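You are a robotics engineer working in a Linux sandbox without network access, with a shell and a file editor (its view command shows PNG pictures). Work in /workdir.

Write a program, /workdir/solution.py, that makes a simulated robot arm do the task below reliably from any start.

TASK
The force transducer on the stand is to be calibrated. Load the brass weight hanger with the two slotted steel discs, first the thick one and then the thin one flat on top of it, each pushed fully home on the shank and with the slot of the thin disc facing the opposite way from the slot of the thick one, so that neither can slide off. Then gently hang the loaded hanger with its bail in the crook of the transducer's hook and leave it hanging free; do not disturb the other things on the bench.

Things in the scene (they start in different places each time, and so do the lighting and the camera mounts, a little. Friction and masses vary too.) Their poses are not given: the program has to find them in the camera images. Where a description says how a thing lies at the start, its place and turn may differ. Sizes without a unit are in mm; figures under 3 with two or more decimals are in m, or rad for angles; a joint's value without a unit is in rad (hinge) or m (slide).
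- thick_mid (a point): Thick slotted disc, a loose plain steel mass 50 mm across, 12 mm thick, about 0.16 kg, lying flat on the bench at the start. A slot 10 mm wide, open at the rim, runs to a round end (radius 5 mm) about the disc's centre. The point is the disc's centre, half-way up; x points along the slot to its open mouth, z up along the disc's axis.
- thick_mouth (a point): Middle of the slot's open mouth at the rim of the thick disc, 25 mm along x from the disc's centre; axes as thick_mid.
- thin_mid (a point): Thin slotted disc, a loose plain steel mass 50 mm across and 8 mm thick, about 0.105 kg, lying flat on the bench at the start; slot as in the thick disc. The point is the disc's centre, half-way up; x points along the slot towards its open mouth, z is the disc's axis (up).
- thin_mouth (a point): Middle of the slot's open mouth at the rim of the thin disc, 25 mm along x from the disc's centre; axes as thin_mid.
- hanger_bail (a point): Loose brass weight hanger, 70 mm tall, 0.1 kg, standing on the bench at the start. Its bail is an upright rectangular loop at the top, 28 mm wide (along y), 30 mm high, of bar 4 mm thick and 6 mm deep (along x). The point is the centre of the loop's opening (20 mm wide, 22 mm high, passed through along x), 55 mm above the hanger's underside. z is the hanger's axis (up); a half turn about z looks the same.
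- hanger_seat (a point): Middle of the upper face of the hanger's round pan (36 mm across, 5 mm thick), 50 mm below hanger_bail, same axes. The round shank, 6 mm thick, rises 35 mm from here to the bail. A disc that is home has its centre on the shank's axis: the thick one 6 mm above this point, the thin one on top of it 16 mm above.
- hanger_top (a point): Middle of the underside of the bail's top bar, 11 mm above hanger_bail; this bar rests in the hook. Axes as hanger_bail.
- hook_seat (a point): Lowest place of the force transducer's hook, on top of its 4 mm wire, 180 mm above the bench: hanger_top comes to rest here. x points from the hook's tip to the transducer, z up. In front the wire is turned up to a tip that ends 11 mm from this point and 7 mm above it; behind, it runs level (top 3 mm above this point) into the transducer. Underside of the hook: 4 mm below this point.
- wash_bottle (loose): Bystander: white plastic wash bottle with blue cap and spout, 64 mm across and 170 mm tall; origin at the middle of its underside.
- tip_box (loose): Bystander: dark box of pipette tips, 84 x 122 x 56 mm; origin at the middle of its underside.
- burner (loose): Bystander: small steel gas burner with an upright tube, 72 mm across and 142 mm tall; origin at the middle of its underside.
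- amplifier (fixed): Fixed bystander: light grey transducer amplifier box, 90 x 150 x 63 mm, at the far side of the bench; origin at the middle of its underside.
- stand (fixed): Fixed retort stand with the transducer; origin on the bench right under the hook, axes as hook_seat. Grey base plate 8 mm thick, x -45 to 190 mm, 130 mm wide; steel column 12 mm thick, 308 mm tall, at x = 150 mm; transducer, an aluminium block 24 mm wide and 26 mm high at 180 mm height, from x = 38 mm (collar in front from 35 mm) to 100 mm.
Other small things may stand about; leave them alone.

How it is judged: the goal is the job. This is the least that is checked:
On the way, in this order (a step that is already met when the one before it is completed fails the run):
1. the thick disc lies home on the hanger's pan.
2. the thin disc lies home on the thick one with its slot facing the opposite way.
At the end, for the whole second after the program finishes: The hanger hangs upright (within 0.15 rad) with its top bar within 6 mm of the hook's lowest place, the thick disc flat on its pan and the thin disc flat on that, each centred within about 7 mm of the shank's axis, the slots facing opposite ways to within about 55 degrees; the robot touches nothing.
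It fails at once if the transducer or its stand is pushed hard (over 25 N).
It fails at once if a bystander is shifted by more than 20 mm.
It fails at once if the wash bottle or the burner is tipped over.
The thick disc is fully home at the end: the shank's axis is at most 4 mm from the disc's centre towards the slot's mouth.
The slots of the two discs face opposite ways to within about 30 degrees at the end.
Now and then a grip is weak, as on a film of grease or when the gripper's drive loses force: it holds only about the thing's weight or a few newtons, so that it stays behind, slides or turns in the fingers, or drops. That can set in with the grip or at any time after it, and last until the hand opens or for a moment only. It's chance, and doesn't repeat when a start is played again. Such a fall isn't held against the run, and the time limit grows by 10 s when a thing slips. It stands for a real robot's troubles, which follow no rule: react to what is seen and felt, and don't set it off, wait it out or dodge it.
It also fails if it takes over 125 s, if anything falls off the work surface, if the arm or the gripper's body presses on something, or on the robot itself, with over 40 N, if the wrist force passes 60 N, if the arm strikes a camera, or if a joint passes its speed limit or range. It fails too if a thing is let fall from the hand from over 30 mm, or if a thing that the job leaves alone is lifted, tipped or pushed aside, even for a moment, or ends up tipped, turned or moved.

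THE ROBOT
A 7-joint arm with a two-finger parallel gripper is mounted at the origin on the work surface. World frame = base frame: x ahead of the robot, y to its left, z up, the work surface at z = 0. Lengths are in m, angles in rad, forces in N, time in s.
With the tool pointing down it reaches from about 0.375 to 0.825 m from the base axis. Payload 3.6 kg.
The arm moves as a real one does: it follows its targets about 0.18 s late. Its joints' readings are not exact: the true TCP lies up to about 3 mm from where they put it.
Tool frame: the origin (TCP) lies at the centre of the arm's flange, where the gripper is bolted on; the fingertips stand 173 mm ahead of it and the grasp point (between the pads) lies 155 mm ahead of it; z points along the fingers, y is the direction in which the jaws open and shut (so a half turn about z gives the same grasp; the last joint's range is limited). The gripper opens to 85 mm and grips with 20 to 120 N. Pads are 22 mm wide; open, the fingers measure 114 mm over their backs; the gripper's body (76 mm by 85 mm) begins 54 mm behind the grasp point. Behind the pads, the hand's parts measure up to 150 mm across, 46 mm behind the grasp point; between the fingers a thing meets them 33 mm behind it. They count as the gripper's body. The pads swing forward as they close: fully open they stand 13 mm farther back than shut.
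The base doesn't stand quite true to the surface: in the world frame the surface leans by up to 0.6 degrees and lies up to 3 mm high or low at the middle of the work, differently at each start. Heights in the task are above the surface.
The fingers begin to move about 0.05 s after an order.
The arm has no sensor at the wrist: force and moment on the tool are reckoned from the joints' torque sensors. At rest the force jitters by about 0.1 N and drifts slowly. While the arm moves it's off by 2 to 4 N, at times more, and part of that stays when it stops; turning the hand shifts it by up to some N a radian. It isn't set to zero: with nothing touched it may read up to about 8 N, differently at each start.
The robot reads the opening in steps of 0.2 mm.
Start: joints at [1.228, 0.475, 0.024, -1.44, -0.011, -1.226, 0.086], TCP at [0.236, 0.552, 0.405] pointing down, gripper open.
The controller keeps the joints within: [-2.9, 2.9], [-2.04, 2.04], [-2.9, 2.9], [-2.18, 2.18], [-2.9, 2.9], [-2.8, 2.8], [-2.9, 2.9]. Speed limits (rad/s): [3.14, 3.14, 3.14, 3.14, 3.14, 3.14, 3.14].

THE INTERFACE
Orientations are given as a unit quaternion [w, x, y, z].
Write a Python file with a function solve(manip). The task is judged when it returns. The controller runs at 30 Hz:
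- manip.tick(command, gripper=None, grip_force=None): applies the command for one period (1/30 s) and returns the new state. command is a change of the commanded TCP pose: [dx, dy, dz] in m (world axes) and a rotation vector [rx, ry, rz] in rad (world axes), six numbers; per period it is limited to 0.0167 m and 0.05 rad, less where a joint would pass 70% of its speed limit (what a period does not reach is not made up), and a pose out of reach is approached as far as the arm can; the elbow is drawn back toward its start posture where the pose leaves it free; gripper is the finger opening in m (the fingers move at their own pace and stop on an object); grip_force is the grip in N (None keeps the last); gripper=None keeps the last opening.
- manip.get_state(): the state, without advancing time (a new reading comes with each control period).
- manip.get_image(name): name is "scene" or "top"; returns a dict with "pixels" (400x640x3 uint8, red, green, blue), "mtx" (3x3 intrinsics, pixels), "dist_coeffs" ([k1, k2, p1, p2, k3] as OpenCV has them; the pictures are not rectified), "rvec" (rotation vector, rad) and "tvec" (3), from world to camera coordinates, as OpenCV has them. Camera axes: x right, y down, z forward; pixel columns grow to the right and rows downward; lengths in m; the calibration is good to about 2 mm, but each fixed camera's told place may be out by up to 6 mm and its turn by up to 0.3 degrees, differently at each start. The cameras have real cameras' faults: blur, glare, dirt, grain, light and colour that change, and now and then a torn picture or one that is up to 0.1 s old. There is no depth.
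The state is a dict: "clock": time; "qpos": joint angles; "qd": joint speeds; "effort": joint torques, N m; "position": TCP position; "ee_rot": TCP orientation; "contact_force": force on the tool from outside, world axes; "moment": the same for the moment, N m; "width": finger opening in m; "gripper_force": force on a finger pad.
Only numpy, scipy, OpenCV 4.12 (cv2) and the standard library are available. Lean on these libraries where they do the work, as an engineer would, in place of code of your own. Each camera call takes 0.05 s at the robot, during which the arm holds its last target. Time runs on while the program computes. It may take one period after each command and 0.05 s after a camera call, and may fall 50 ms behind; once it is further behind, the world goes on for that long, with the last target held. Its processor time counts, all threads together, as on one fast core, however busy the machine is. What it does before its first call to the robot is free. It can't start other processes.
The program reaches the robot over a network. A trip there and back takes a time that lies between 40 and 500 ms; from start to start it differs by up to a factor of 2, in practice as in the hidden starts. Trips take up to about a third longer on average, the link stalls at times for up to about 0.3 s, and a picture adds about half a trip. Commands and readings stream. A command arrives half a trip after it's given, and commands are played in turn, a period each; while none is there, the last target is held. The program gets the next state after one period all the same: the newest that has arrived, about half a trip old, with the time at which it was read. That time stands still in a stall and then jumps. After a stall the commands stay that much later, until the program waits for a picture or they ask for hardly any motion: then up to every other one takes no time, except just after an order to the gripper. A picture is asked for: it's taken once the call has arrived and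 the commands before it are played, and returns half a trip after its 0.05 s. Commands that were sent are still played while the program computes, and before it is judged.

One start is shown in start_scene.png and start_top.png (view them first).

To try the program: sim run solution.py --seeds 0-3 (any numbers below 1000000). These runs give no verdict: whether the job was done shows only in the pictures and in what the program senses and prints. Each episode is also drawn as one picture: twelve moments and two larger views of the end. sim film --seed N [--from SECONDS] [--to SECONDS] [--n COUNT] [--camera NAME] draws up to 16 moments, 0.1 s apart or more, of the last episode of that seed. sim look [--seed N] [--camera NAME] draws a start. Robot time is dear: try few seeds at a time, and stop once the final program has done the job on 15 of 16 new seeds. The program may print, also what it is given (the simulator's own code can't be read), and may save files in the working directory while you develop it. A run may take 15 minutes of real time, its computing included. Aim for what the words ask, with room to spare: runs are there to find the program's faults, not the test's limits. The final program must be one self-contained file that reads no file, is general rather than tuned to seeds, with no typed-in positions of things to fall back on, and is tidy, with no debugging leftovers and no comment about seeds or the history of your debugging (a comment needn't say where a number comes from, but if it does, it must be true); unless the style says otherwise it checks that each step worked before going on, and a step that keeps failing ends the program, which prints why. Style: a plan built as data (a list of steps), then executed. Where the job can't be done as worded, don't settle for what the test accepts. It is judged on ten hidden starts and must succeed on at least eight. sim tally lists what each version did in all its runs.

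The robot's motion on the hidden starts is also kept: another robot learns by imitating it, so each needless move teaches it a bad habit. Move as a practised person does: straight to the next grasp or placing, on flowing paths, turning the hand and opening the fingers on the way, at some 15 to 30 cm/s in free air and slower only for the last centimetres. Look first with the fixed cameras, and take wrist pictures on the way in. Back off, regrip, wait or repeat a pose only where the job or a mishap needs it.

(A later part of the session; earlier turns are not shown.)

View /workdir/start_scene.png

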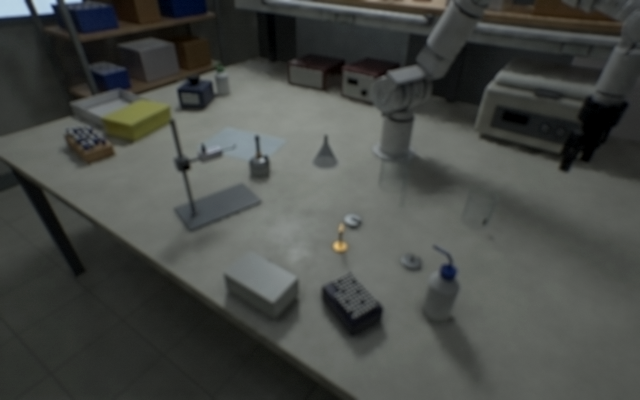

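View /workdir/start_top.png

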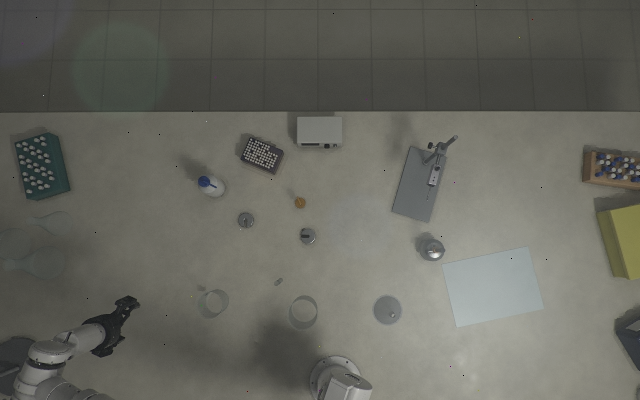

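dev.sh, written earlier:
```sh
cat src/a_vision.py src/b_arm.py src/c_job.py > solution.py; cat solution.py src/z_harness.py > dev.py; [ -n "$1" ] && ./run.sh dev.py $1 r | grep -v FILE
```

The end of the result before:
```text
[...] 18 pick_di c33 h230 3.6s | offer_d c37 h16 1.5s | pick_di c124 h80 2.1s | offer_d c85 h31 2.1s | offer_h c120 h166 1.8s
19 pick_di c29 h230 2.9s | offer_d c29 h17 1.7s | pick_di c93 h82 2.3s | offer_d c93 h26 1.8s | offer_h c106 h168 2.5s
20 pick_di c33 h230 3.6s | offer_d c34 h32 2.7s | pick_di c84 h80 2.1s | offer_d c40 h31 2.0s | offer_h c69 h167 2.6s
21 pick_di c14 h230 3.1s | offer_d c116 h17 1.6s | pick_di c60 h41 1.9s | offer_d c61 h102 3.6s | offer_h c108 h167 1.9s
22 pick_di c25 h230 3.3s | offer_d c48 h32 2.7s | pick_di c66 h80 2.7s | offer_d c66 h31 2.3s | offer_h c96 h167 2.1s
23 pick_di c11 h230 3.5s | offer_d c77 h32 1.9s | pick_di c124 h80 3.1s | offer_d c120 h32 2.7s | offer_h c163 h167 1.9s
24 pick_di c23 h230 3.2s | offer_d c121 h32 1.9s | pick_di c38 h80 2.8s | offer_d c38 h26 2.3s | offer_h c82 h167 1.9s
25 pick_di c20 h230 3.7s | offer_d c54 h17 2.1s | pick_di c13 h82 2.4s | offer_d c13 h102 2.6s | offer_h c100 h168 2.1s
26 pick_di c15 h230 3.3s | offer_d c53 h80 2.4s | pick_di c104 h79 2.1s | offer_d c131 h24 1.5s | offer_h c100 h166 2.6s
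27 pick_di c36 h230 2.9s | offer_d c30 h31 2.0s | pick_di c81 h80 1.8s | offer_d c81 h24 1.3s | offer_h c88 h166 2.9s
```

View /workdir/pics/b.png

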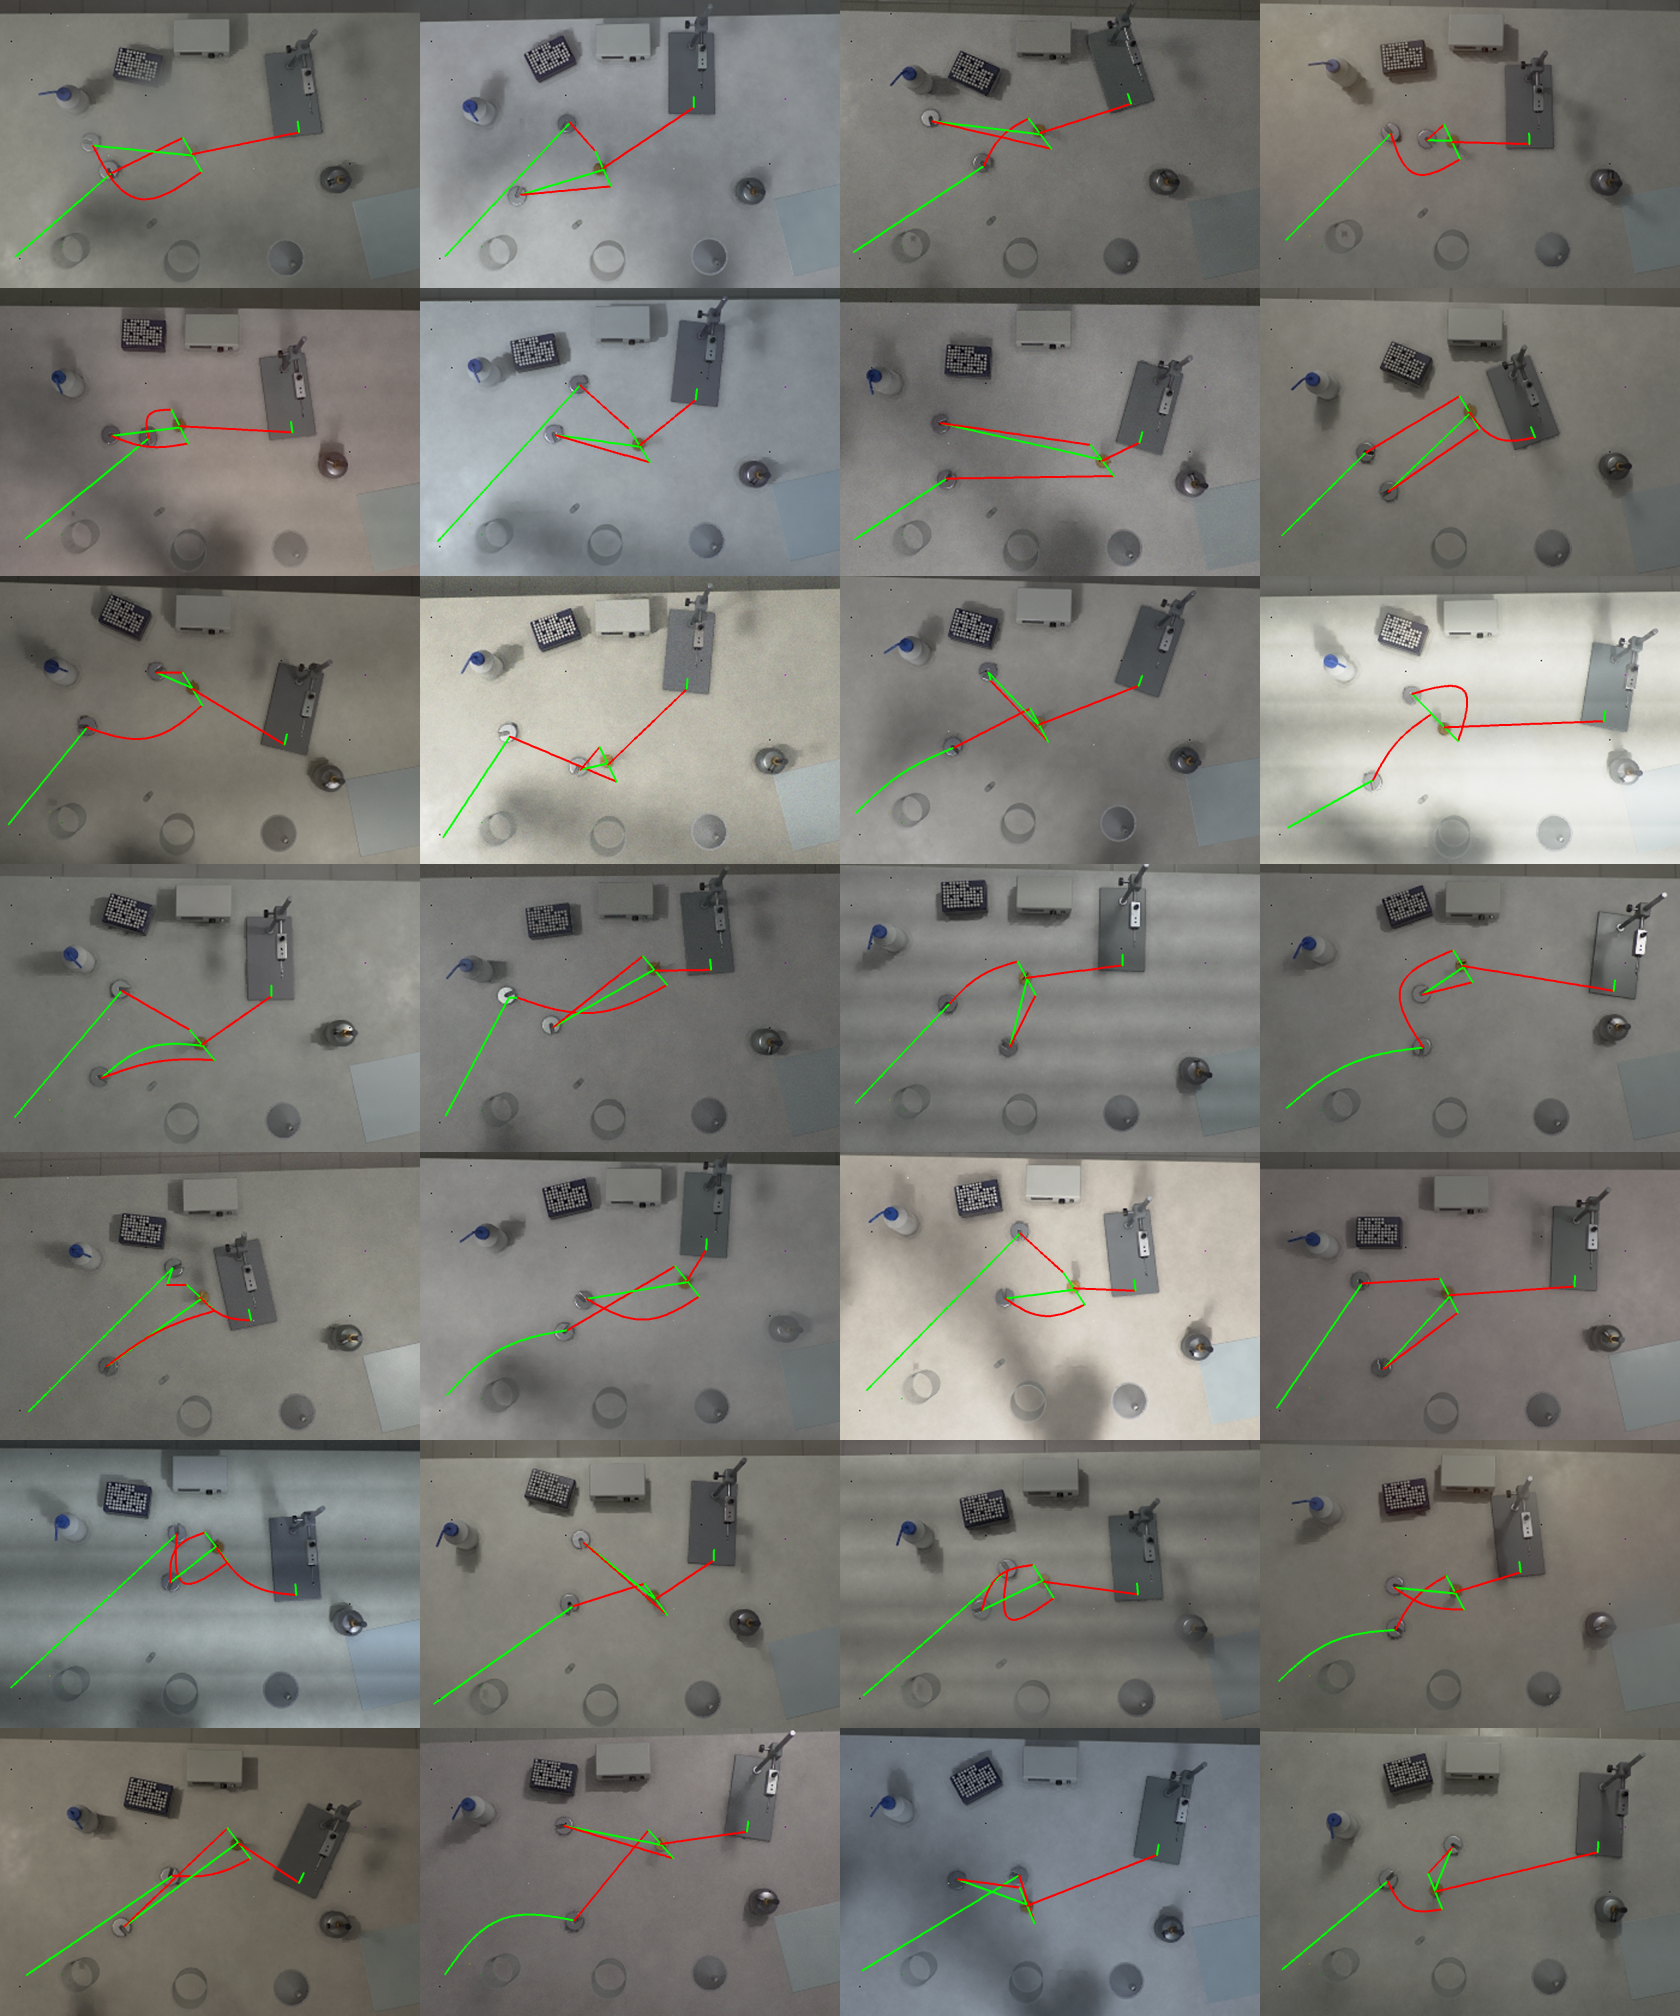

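```bash
cd /workdir && sed -i 's/poses = path\[::3\]/poses = path[::2]/' src/b_arm.py && bash dev.sh 12,16; sim tally | tail -3; awk 'length>120{print FILENAME": "FNR": "length}' src/[abc]_*; python3 -m pyflakes solution.py; for n in $(grep -oE '\b[A-Za-z_]{4,}\b' solution.py | sort | uniq -c | awk '$1==1{print $2}'); do grep -E "(def $n\b|^[A-Z_, ]*\b$n\b[A-Z_, ]* = )" solution.py; done
```

```text
seed 12: ran (52.44 s, 0.69 s of it while the program computed)
  : {'wrist_N': 18.35, 'joint_speed': 0.43}
    The loaded hanger hangs on the hook.
    END 47.7417
    t 2.0 | take  | shank 0.94 -1.5 | t -1.5 | t -1.5 | take  | shank 0.62 1.5 | t 1.6 | load 5 0.88 | hook 0.9 w27.1 | load 1 0.85 | bail 0.95 | FINAL [-1.1 -2.7] -3
seed 16: ran (63.04 s, 0.73 s of it while the program computed)
  : {'wrist_N': 31.05, 'joint_speed': 0.47}
    The loaded hanger hangs on the hook.
    END 58.1833
    t 4.4 | take  | t 0.1 | take  | shank 1.04 -2.0 | t -0.3 | t -0.4 | take  | shank 0.77 -0.5 | t 1.2 | load -1 0.97 | hook 0.6 w27.1 | load -1 0.97 | bail 0.93 | FINAL [-0.9  0.8] -1
2 run
version 16, inj.py: 1 runs, on seeds 19; peak wrist force 27 N, highest fall 22 mm, largest shift of a thing to be left alone 0 mm
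version 17, dev.py: 2 runs, on seeds 12,16; peak wrist force 31 N, highest fall 0 mm, largest shift of a thing to be left alone 0 mm
The program as it stands hasn't run.
src/c_job.py: 255: 125
src/c_job.py: 299: 121
src/c_job.py: 307: 121
```

```bash
cd /workdir && python3 - <<'E'
from ed import *
sub('src/c_job.py',('''        self.hanger.mark = self.survey.moved(self.hanger.mark, NUDGE * unit(way) + 0.7 * left * unit(way + np.pi / 2), 0.001)
''','''        shift = NUDGE * unit(way) + 0.7 * left * unit(way + np.pi / 2)
        self.hanger.mark = self.survey.moved(self.hanger.mark, shift, 0.001)
'''),('''        goal = np.append(self.where(self.hanger, self.footing(spot, 0) + BAIL_GRIP) + [0, 0, finger_length(BAIL_W)], yaw)
''','''        tips = self.where(self.hanger, self.footing(spot, 0) + BAIL_GRIP)
        goal = np.append(tips + [0, 0, finger_length(BAIL_W)], yaw)
'''),('''            arm.follow(route(arm.pose, goal, (arm.opening, SNUG_OPENING), self.posts(), rise=0, drop=0.05), SNUG_OPENING)
''','''            path = route(arm.pose, goal, (arm.opening, SNUG_OPENING), self.posts(), rise=0, drop=0.05)
            arm.follow(path, SNUG_OPENING)
'''))
E
bash dev.sh 100-105; sim tally | tail -2; python3 show.py 100 101 102 103 104 105
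```

View /workdir/pics/a.png

```text
seed 100: ran (53.68 s, 0.78 s of it while the program computed)
  : {'wrist_N': 25.14, 'joint_speed': 0.32}
    The loaded hanger hangs on the hook.
    END 48.5333
    t 1.0 | take  | shank 0.83 -1.0 | t -0.6 | t -0.3 | take  | shank 0.72 -1.0 | t -0.2 | load 1 0.95 | hook 1.7 w27.1 | load -1 0.94 | bail 0.86 | FINAL [-1.4 -0.7] -2
seed 101: stopped at 7.96 s: the arm or the gripper's body pressed on something with over 40 N (gripper body/arm wrist3 on burner_c3) (7.96 s, 0.62 s of it while the program computed)
  : {'wrist_N': 42.09, 'joint_speed': 0.32}
seed 102: ran (69.69 s, 0.89 s of it while the program computed)
  : {'wrist_N': 26.38, 'joint_speed': 0.31}
    Hanging the hanger, attempt 1: the grip went weak.
    The loaded hanger hangs on the hook.
    END 64.5583
    t -0.3 | take  | shank 0.90 -0.5 | t -1.6 | t 0.4 | take  | shank 0.51 -1.0 | t -2.2 | bail 0.16 | bail 0.90 | load -2 0.86 | hook -1.3 w27.1 | load 2 0.96 | bail 0.96 | FINAL [-1.  -1.2] 2
seed 103: ran (56.63 s, 0.82 s of it while the program computed)
  : {'wrist_N': 20.5, 'joint_speed': 0.35}
    The loaded hanger hangs on the hook.
    END 51.2917
    t -0.6 | take  | shank 0.81 1.0 | t -0.9 | t -0.5 | take  | shank 0.65 1.0 | t -1.2 | load 2 0.97 | hook -0.1 w27.1 | load 1 0.96 | bail 0.95 | FINAL [ 0.8 -0.9] -1
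seed 104: ran (63.0 s, 0.77 s of it while the program computed)
  : {'wrist_N': 23.54, 'joint_speed': 0.37}
    The loaded hanger hangs on the hook.
    END 57.9
    t 2.0 | take  | shank 1.20 -1.0 | t -1.5 | t -0.6 | take  | t 0.3 | take  | shank 0.61 -1.0 | t 0.4 | load 1 0.92 | hook -0.3 w26.9 | load 1 0.94 | bail 0.96 | FINAL [-0.1  0. ] 3
seed 105: ran (58.57 s, 0.69 s of it while the program computed)
  : {'wrist_N': 23.33, 'joint_speed': 0.5}
    The loaded hanger hangs on the hook.
    END 53.3917
    t 2.5 | take  | shank 0.89 1.0 | t 0.3 | t -0.0 | take  | shank 0.37 -1.0 | t -1.2 | load -3 0.80 | hook 1.9 w27.1 | load -2 0.90 | bail 0.89 | FINAL [-1.7 -0.8] 5
6 run
version 18, dev.py: 6 runs, on seeds 100-105; peak wrist force 42 N, highest fall 1 mm, largest shift of a thing to be left alone 3 mm
The program as it stands hasn't run.
Traceback (most recent call last):
  File "/workdir/show.py", line 15, in <module>
    T+=[T[0]*0]*(-len(T)%k);rows+=[np.hstack(T[i:i+k]) for i in range(0,len(T),k)]
        ~^^^
IndexError: list index out of range
```

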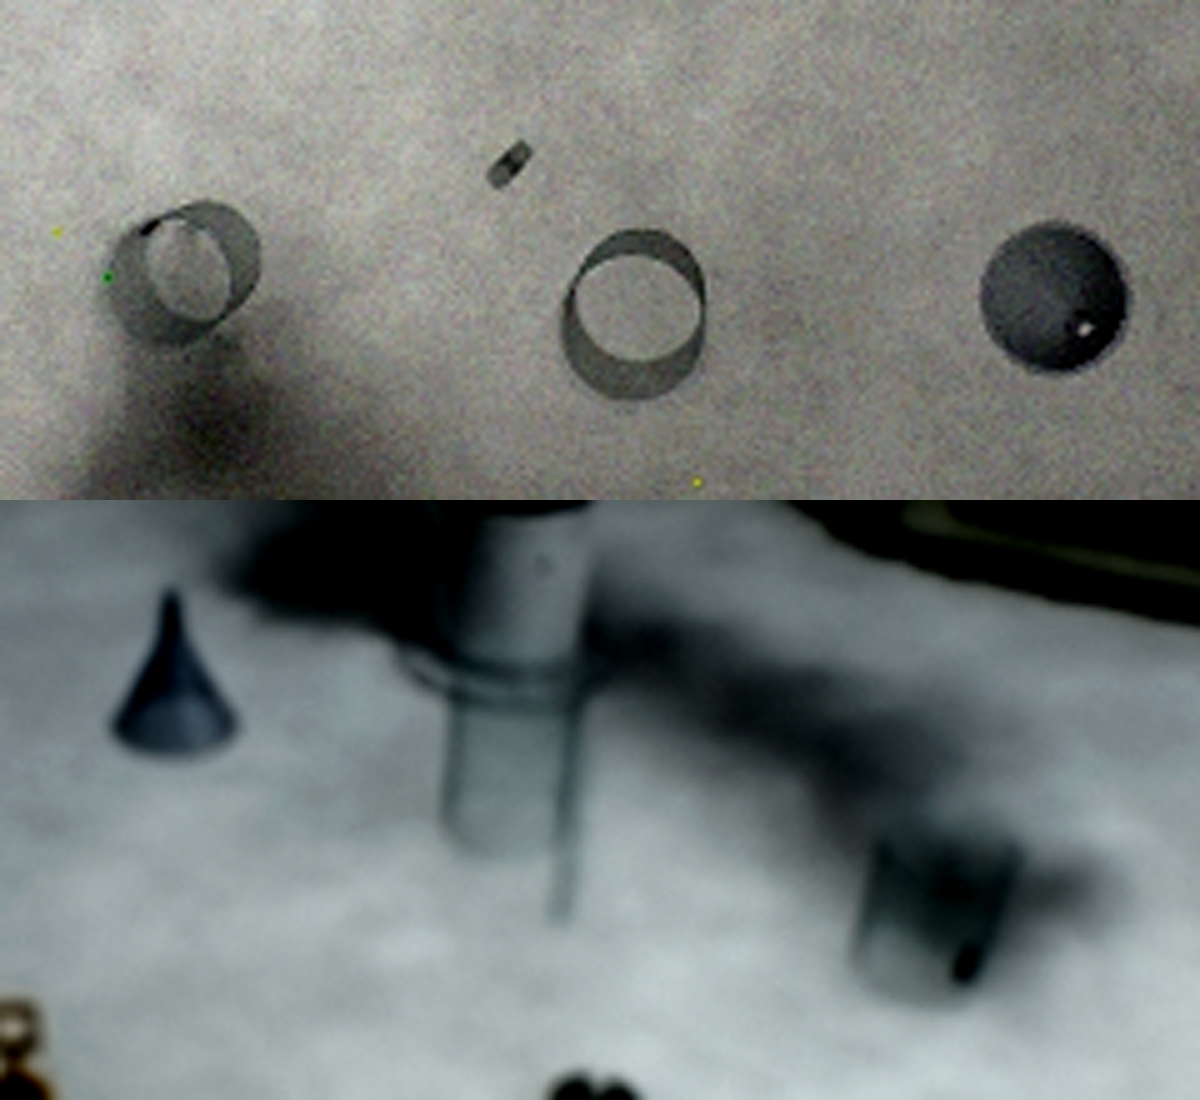

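```bash
cd /workdir && cat > t9.py <<'E'
from solution import *
import pickle,glob,os
for s in range(100,106):
    log,pics=pickle.load(open(f'data/r{s}.pkl','rb'))
    pickle.dump(dict(state=pics[0][3],top=[p[2] for p in pics[:3]],scene=[p[2] for p in pics[3:5]]),open(f'data/s{s}.pkl','wb'))
for s in list(range(28))+list(range(100,106)):
    d=pickle.load(open(f'data/s{s}.pkl','rb'));top=Photo(d['top'][:3]);plan,grid=top.plan_view(SEARCH_AREA,PLATE_H)
    j=Job.__new__(Job);j.bystanders=find_bottle(top,plan,grid)+find_tip_box(top,plan,grid);P=np.array(j.bystanders)
    R=[(xy,sc) for xy,sc in find_rings(plan,grid,12) if np.all(length(P[:,:2]-xy)>P[:,2]+.02)][:4]
    B=find_rings(plan,grid,3,.037)
    print(s,' '.join('(%.2f %.2f %.2f)'%(*xy,sc) for xy,sc in R),' B ',' '.join('(%.2f %.2f %.2f)'%(*xy,sc) for xy,sc in B))
    if s==101: cv2.imwrite('pics/b.png',cv2.resize(top.rgb[100:340,150:500,::-1],None,fx=4,fy=4,interpolation=2))
E
python3 t9.py;  python3 show.py 100 102 103 104 105
```

View /workdir/pics/b.png

View /workdir/pics/a.png

```text
0 (0.46 0.30 0.75) (0.54 0.36 0.64) (0.44 -0.29 0.45) (0.92 -0.17 0.38)  B  (0.43 -0.31 0.78) (0.46 0.30 0.36) (0.66 0.42 0.34)
1 (0.59 0.22 0.71) (0.40 0.36 0.64) (0.40 -0.30 0.45) (0.46 0.13 0.43)  B  (0.39 -0.28 0.81) (0.63 0.48 0.49) (0.62 0.45 0.42)
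2 (0.60 0.36 0.83) (0.48 0.22 0.68) (0.44 -0.30 0.46) (0.57 0.06 0.46)  B  (0.43 -0.29 0.73) (0.72 0.41 0.51) (0.47 0.21 0.42)
3 (0.54 0.28 0.69) (0.52 0.17 0.63) (0.41 -0.30 0.50) (0.92 -0.55 0.48)  B  (0.41 -0.32 0.76) (0.65 0.36 0.41) (0.54 0.27 0.40)
4 (0.51 0.22 0.71) (0.53 0.33 0.65) (0.55 0.14 0.51) (0.44 -0.30 0.46)  B  (0.45 -0.29 0.77) (0.66 0.44 0.47) (0.52 0.21 0.38)
5 (0.66 0.17 0.69) (0.52 0.24 0.68) (0.41 -0.29 0.49) (0.40 -0.32 0.46)  B  (0.40 -0.30 0.78) (0.70 0.45 0.41) (0.66 0.18 0.40)
6 (0.40 0.31 0.70) (0.56 0.33 0.61) (0.46 -0.12 0.45) (0.39 -0.36 0.43)  B  (0.40 -0.36 0.61) (0.40 0.30 0.39) (0.67 0.50 0.38)
7 (0.37 0.27 0.75) (0.47 0.34 0.72) (0.59 0.06 0.52) (0.46 -0.34 0.47)  B  (0.45 -0.34 0.70) (0.47 0.33 0.49) (0.66 0.49 0.45)
8 (0.65 0.17 0.70) (0.50 0.35 0.64) (0.37 -0.32 0.52) (0.62 0.07 0.46)  B  (0.37 -0.31 0.73) (0.66 0.45 0.42) (0.51 0.35 0.41)
9 (0.51 0.38 0.79) (0.42 0.19 0.70) (0.88 -0.10 0.51) (0.42 -0.32 0.47)  B  (0.42 -0.34 0.68) (0.71 0.45 0.47) (0.51 0.37 0.40)
10 (0.42 0.29 0.74) (0.63 0.20 0.64) (0.39 -0.35 0.52) (0.41 -0.36 0.51)  B  (0.40 -0.35 0.77) (0.43 0.28 0.42) (0.70 0.42 0.42)
11 (0.59 0.21 0.66) (0.36 0.33 0.65) (0.50 0.13 0.39) (0.72 -0.32 0.37)  B  (0.38 -0.36 0.56) (0.75 0.21 0.34) (0.77 0.28 0.34)
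12 (0.58 0.27 0.74) (0.34 0.32 0.61) (0.46 -0.34 0.53) (0.43 0.06 0.45)  B  (0.46 -0.33 0.72) (0.57 0.28 0.43) (0.67 0.40 0.37)
13 (0.56 0.39 0.83) (0.48 0.26 0.83) (0.42 -0.31 0.46) (0.88 -0.25 0.45)  B  (0.43 -0.33 0.63) (0.64 0.49 0.44) (0.58 0.39 0.39)
14 (0.39 0.14 0.70) (0.51 0.32 0.65) (0.59 0.10 0.45) (0.35 -0.34 0.44)  B  (0.34 -0.37 0.59) (0.51 0.31 0.44) (0.70 0.50 0.40)
15 (0.56 0.19 0.70) (0.41 0.18 0.69) (0.47 -0.35 0.53) (0.92 -0.55 0.47)  B  (0.47 -0.34 0.65) (0.68 0.50 0.43) (0.66 0.47 0.42)
16 (0.35 0.34 0.61) (0.62 0.15 0.60) (0.42 -0.33 0.47) (0.54 0.07 0.45)  B  (0.42 -0.32 0.79) (0.61 0.15 0.34) (0.34 0.33 0.34)
17 (0.41 0.24 0.67) (0.50 0.18 0.61) (0.55 -0.09 0.53) (0.78 -0.19 0.37)  B  (0.43 -0.36 0.54) (0.92 -0.55 0.46) (0.67 0.46 0.42)
18 (0.68 0.14 0.67) (0.50 0.18 0.67) (0.73 0.51 0.58) (0.65 -0.21 0.41)  B  (0.38 -0.35 0.72) (0.72 0.50 0.42) (0.70 0.46 0.41)
19 (0.58 0.33 0.65) (0.34 0.27 0.62) (0.42 -0.35 0.55) (0.55 0.09 0.47)  B  (0.42 -0.35 0.77) (0.59 0.34 0.39) (0.71 0.25 0.38)
20 (0.65 0.11 0.66) (0.52 0.13 0.65) (0.62 -0.00 0.53) (0.40 -0.38 0.52)  B  (0.40 -0.37 0.64) (0.68 0.41 0.41) (0.74 0.22 0.40)
21 (0.67 0.16 0.75) (0.49 0.19 0.63) (0.44 -0.30 0.47) (0.51 -0.04 0.45)  B  (0.43 -0.29 0.76) (0.70 0.50 0.54) (0.63 0.46 0.38)
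22 (0.57 0.17 0.74) (0.46 0.24 0.63) (0.92 0.47 0.44) (0.60 -0.22 0.44)  B  (0.68 0.43 0.50) (0.40 -0.33 0.48) (0.57 0.16 0.43)
23 (0.39 0.23 0.70) (0.50 0.24 0.67) (0.49 0.07 0.42) (0.92 -0.18 0.40)  B  (0.40 -0.33 0.58) (0.38 0.24 0.43) (0.72 0.46 0.36)
24 (0.51 0.18 0.77) (0.37 0.30 0.72) (0.65 0.35 0.51) (0.39 -0.28 0.44)  B  (0.39 -0.28 0.71) (0.67 0.43 0.47) (0.92 -0.55 0.40)
25 (0.64 0.22 0.71) (0.38 0.19 0.68) (0.42 -0.34 0.46) (0.58 -0.05 0.43)  B  (0.41 -0.33 0.71) (0.70 0.48 0.43) (0.38 -0.30 0.42)
26 (0.50 0.13 0.66) (0.49 0.30 0.62) (0.35 -0.30 0.53) (0.42 0.11 0.44)  B  (0.36 -0.29 0.78) (0.78 0.22 0.42) (0.92 -0.54 0.41)
27 (0.59 0.09 0.74) (0.49 0.27 0.69) (0.46 0.14 0.53) (0.40 -0.35 0.38)  B  (0.41 -0.34 0.55) (0.64 0.42 0.46) (0.48 0.27 0.40)
100 (0.40 0.34 0.73) (0.51 0.24 0.68) (0.50 0.09 0.48) (0.43 -0.32 0.45)  B  (0.44 -0.34 0.77) (0.63 0.44 0.50) (0.40 0.33 0.40)
101 (0.40 -0.36 0.68) (0.59 0.36 0.64) (0.48 0.15 0.64) (0.46 0.06 0.47)  B  (0.40 -0.35 0.73) (0.68 0.43 0.39) (0.59 0.37 0.38)
102 (0.45 0.19 0.71) (0.62 0.15 0.71) (0.41 -0.32 0.54) (0.48 0.05 0.44)  B  (0.41 -0.32 0.79) (0.67 0.45 0.39) (0.44 0.19 0.39)
103 (0.49 0.27 0.65) (0.59 0.21 0.65) (0.40 -0.37 0.42) (0.39 -0.34 0.41)  B  (0.39 -0.36 0.67) (0.59 0.20 0.39) (0.86 -0.09 0.39)
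104 (0.61 0.31 0.74) (0.43 0.19 0.71) (0.40 -0.33 0.61) (0.82 -0.11 0.43)  B  (0.40 -0.33 0.83) (0.42 0.19 0.43) (0.63 0.41 0.41)
105 (0.44 0.32 0.73) (0.64 0.23 0.71) (0.37 -0.28 0.46) (0.52 0.14 0.43)  B  (0.38 -0.26 0.81) (0.71 0.42 0.57) (0.64 0.38 0.40)
[ WARN:0@3.105] global loadsave.cpp:1063 imwrite_ Unsupported depth image for selected encoder is fallbacked to CV_8U.
```

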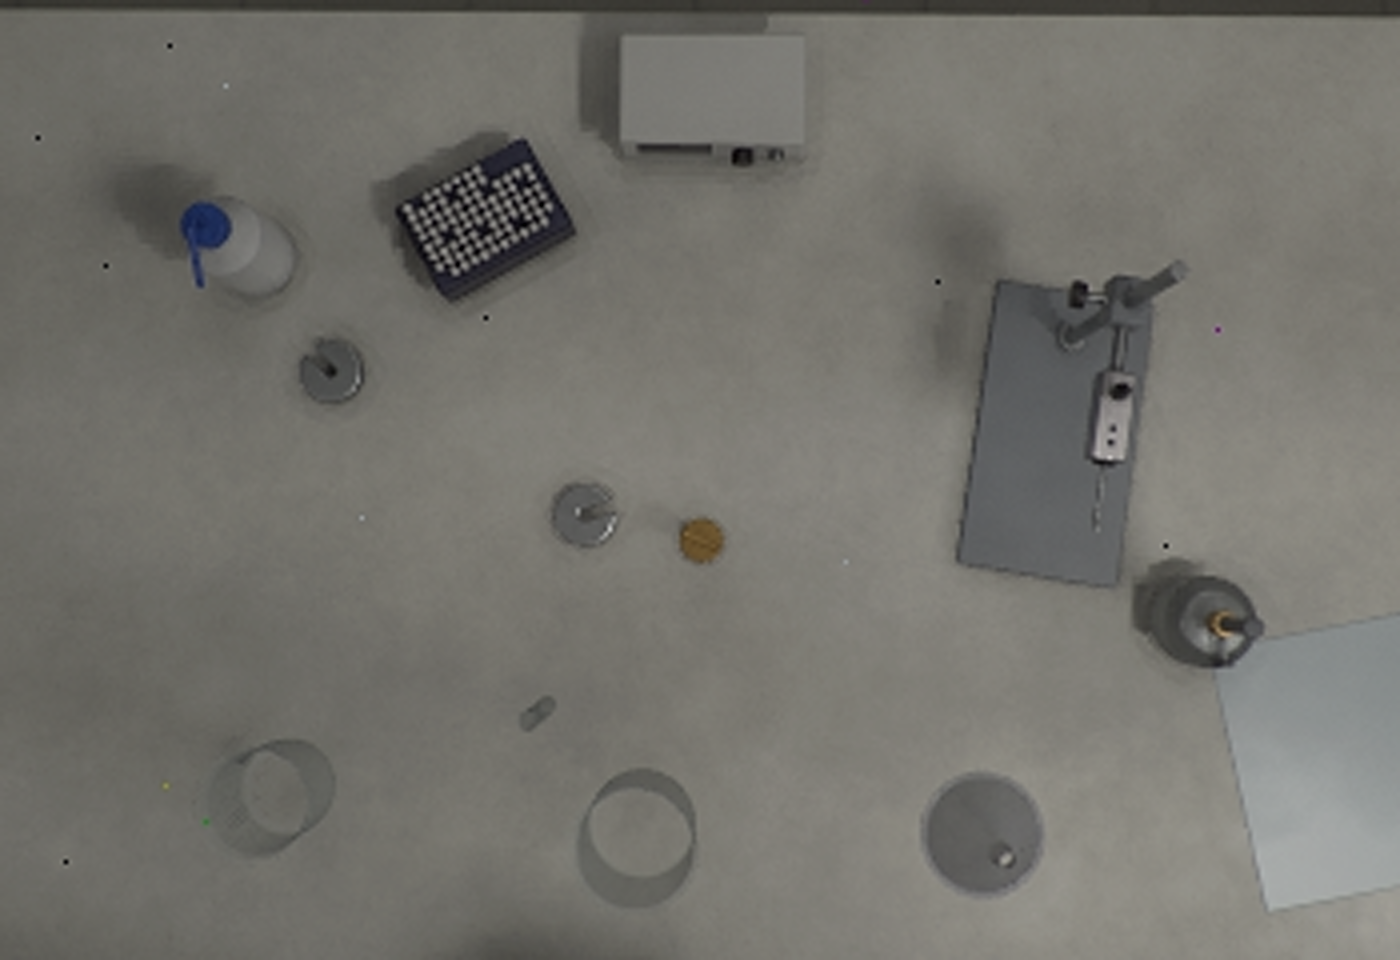

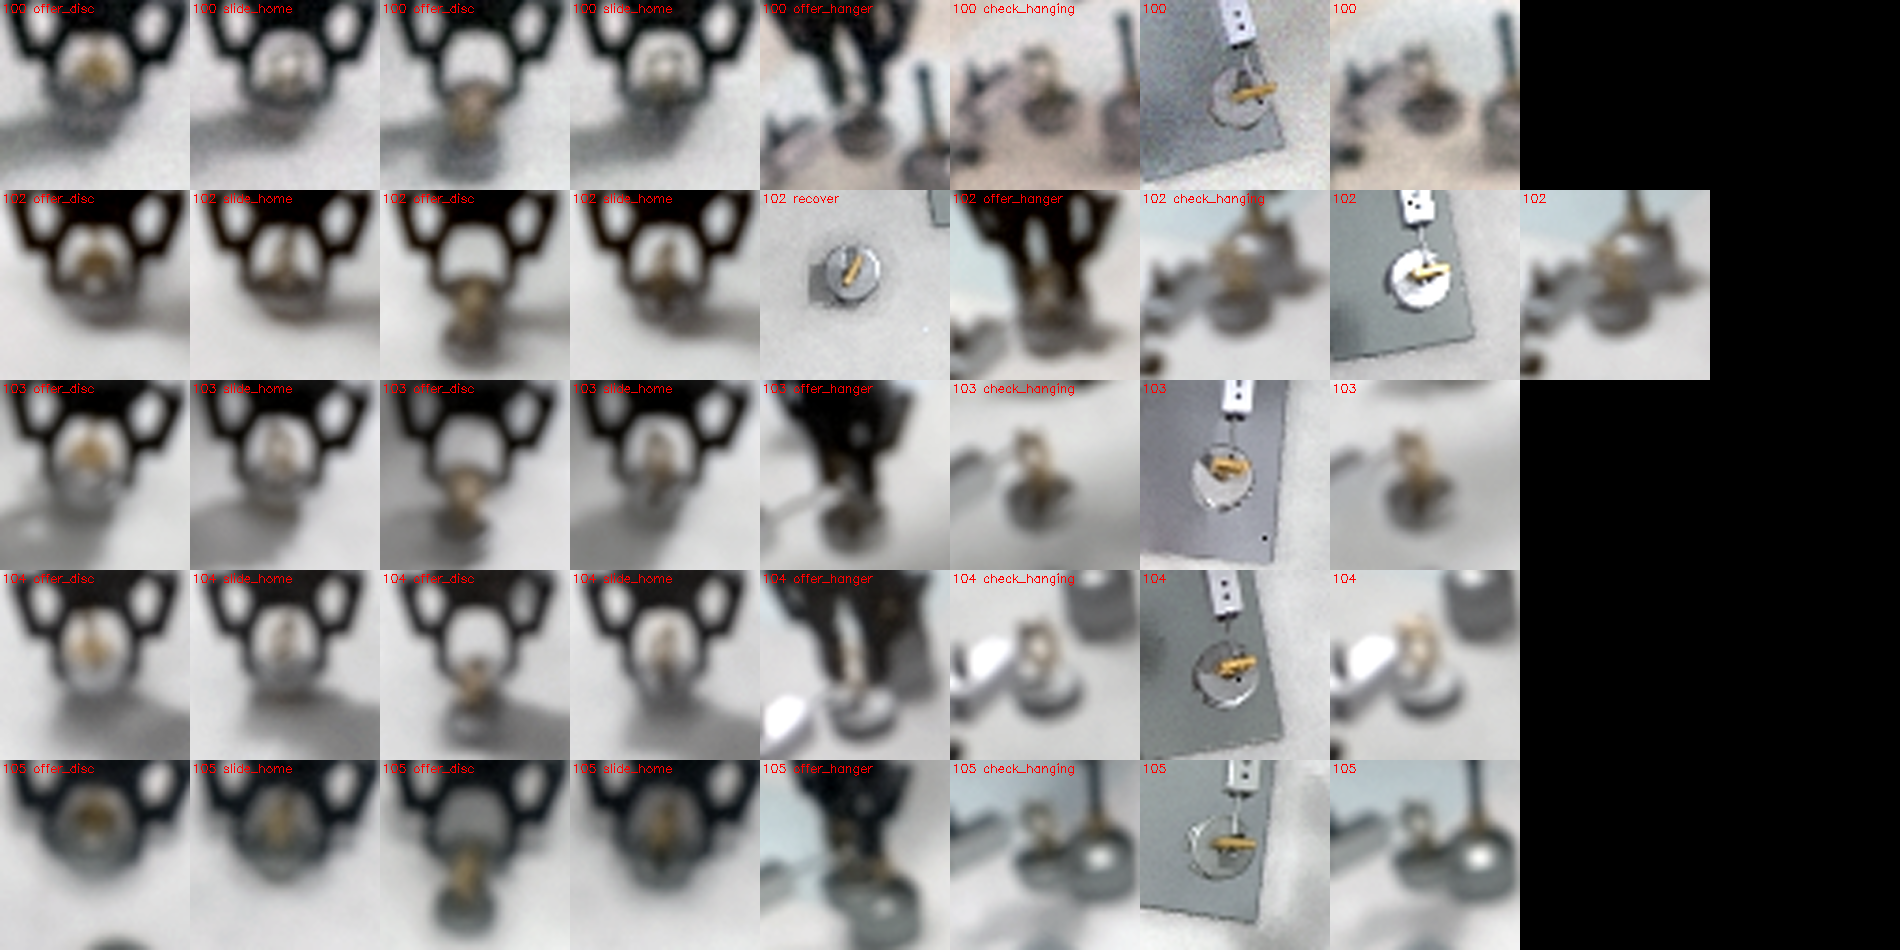

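```bash
cd /workdir && cat > t9.py <<'E'
from solution import *
import pickle,glob,os
D=[];N=[]
for s in list(range(28))+list(range(100,106)):
    d=pickle.load(open(f'data/s{s}.pkl','rb'));top=Photo(d['top'][:3]);plan,grid=top.plan_view(SEARCH_AREA,PLATE_H)
    P=np.array(find_bottle(top,plan,grid)+find_tip_box(top,plan,grid));pan=find_pan(top,plan,grid)
    R=[(xy,sc) for xy,sc in find_rings(plan,grid,12) if np.all(length(P[:,:2]-xy)>P[:,2]+.02) and length(xy-pan)>PAN_R and sc>.4]
    for i,(xy,sc) in enumerate(R):
        pl,g=top.plan_view(square(xy,.05),.01);e=edge_field(pl);f=[]
        for slot in np.arange(0,6.28,.1):
            rim,cut,_,ac=disc_outline(g,xy,slot);f.append(np.average((e*np.exp(-2j*(ac+slot))).real,weights=band(cut,.002)*(rim<-.004)))
        grey=np.log(pl.mean(2)+10);out=(rim>.007)&(rim<.022)
        v=(s,sc,max(f),grey[out].std(),np.abs(e)[out].mean(),*xy)
        (D if (i<2 if s!=101 else i in(1,2)) else N).append(v)
np.set_printoptions(precision=2,suppress=True,linewidth=150)
D=np.array(D);N=np.array(N)
print(np.percentile(D,[0,10,50,90,100],axis=0)[:,1:5]);print(np.percentile(N,[0,10,50,90,100],axis=0)[:,1:5])
for w in ([1,1,0,0],[1,1,-1,0],[1,.5,-1,0],[1,1,0,-.5],[1,.5,-.5,0]):
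    print(w,np.sort(D[:,1:5]@w)[:4],np.sort(N[:,1:5]@w)[-4:],np.sort([(D[D[:,0]==s,1:5]@w).min()-(N[N[:,0]==s,1:5]@w).max(initial=0) for s in set(D[:,0])])[:4])
print(N[np.argsort(N[:,1]+N[:,2])[-8:]])
E
python3 t9.py
```

```text
[[0.6  0.11 0.02 0.14]
 [0.63 0.28 0.03 0.21]
 [0.68 0.54 0.05 0.28]
 [0.75 0.7  0.09 0.34]
 [0.83 0.81 0.15 0.38]]
[[0.4  0.   0.1  0.18]
 [0.4  0.01 0.13 0.22]
 [0.42 0.18 0.25 0.42]
 [0.52 0.5  0.32 0.61]
 [0.68 0.6  0.37 0.75]]
[1, 1, 0, 0] [0.8  0.83 0.85 0.87] [1.07 1.12 1.12 1.23] [-0.35 -0.22 -0.02  0.  ]
[1, 1, -1, 0] [0.72 0.78 0.79 0.84] [0.77 0.82 0.84 0.94] [-0.09 -0.06  0.23  0.27]
[1, 0.5, -1, 0] [0.66 0.67 0.67 0.7 ] [0.51 0.52 0.55 0.67] [0.06 0.17 0.26 0.31]
[1, 1, 0, -0.5] [0.67 0.72 0.72 0.76] [0.82 0.82 0.85 0.93] [-0.16 -0.04  0.13  0.18]
[1, 0.5, -0.5, 0] [0.7  0.7  0.71 0.74] [0.66 0.67 0.69 0.81] [-0.07  0.09  0.18  0.18]
[[  5.     0.46   0.56   0.25   0.61   0.4   -0.32]
 [100.     0.45   0.58   0.27   0.6    0.43  -0.32]
 [104.     0.61   0.44   0.33   0.67   0.4   -0.33]
 [ 19.     0.55   0.5    0.3    0.62   0.42  -0.35]
 [ 12.     0.53   0.54   0.31   0.51   0.46  -0.34]
 [  8.     0.52   0.6    0.3    0.54   0.37  -0.32]
 [ 15.     0.53   0.59   0.28   0.61   0.47  -0.35]
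 [101.     0.68   0.54   0.29   0.59   0.4   -0.36]]
```

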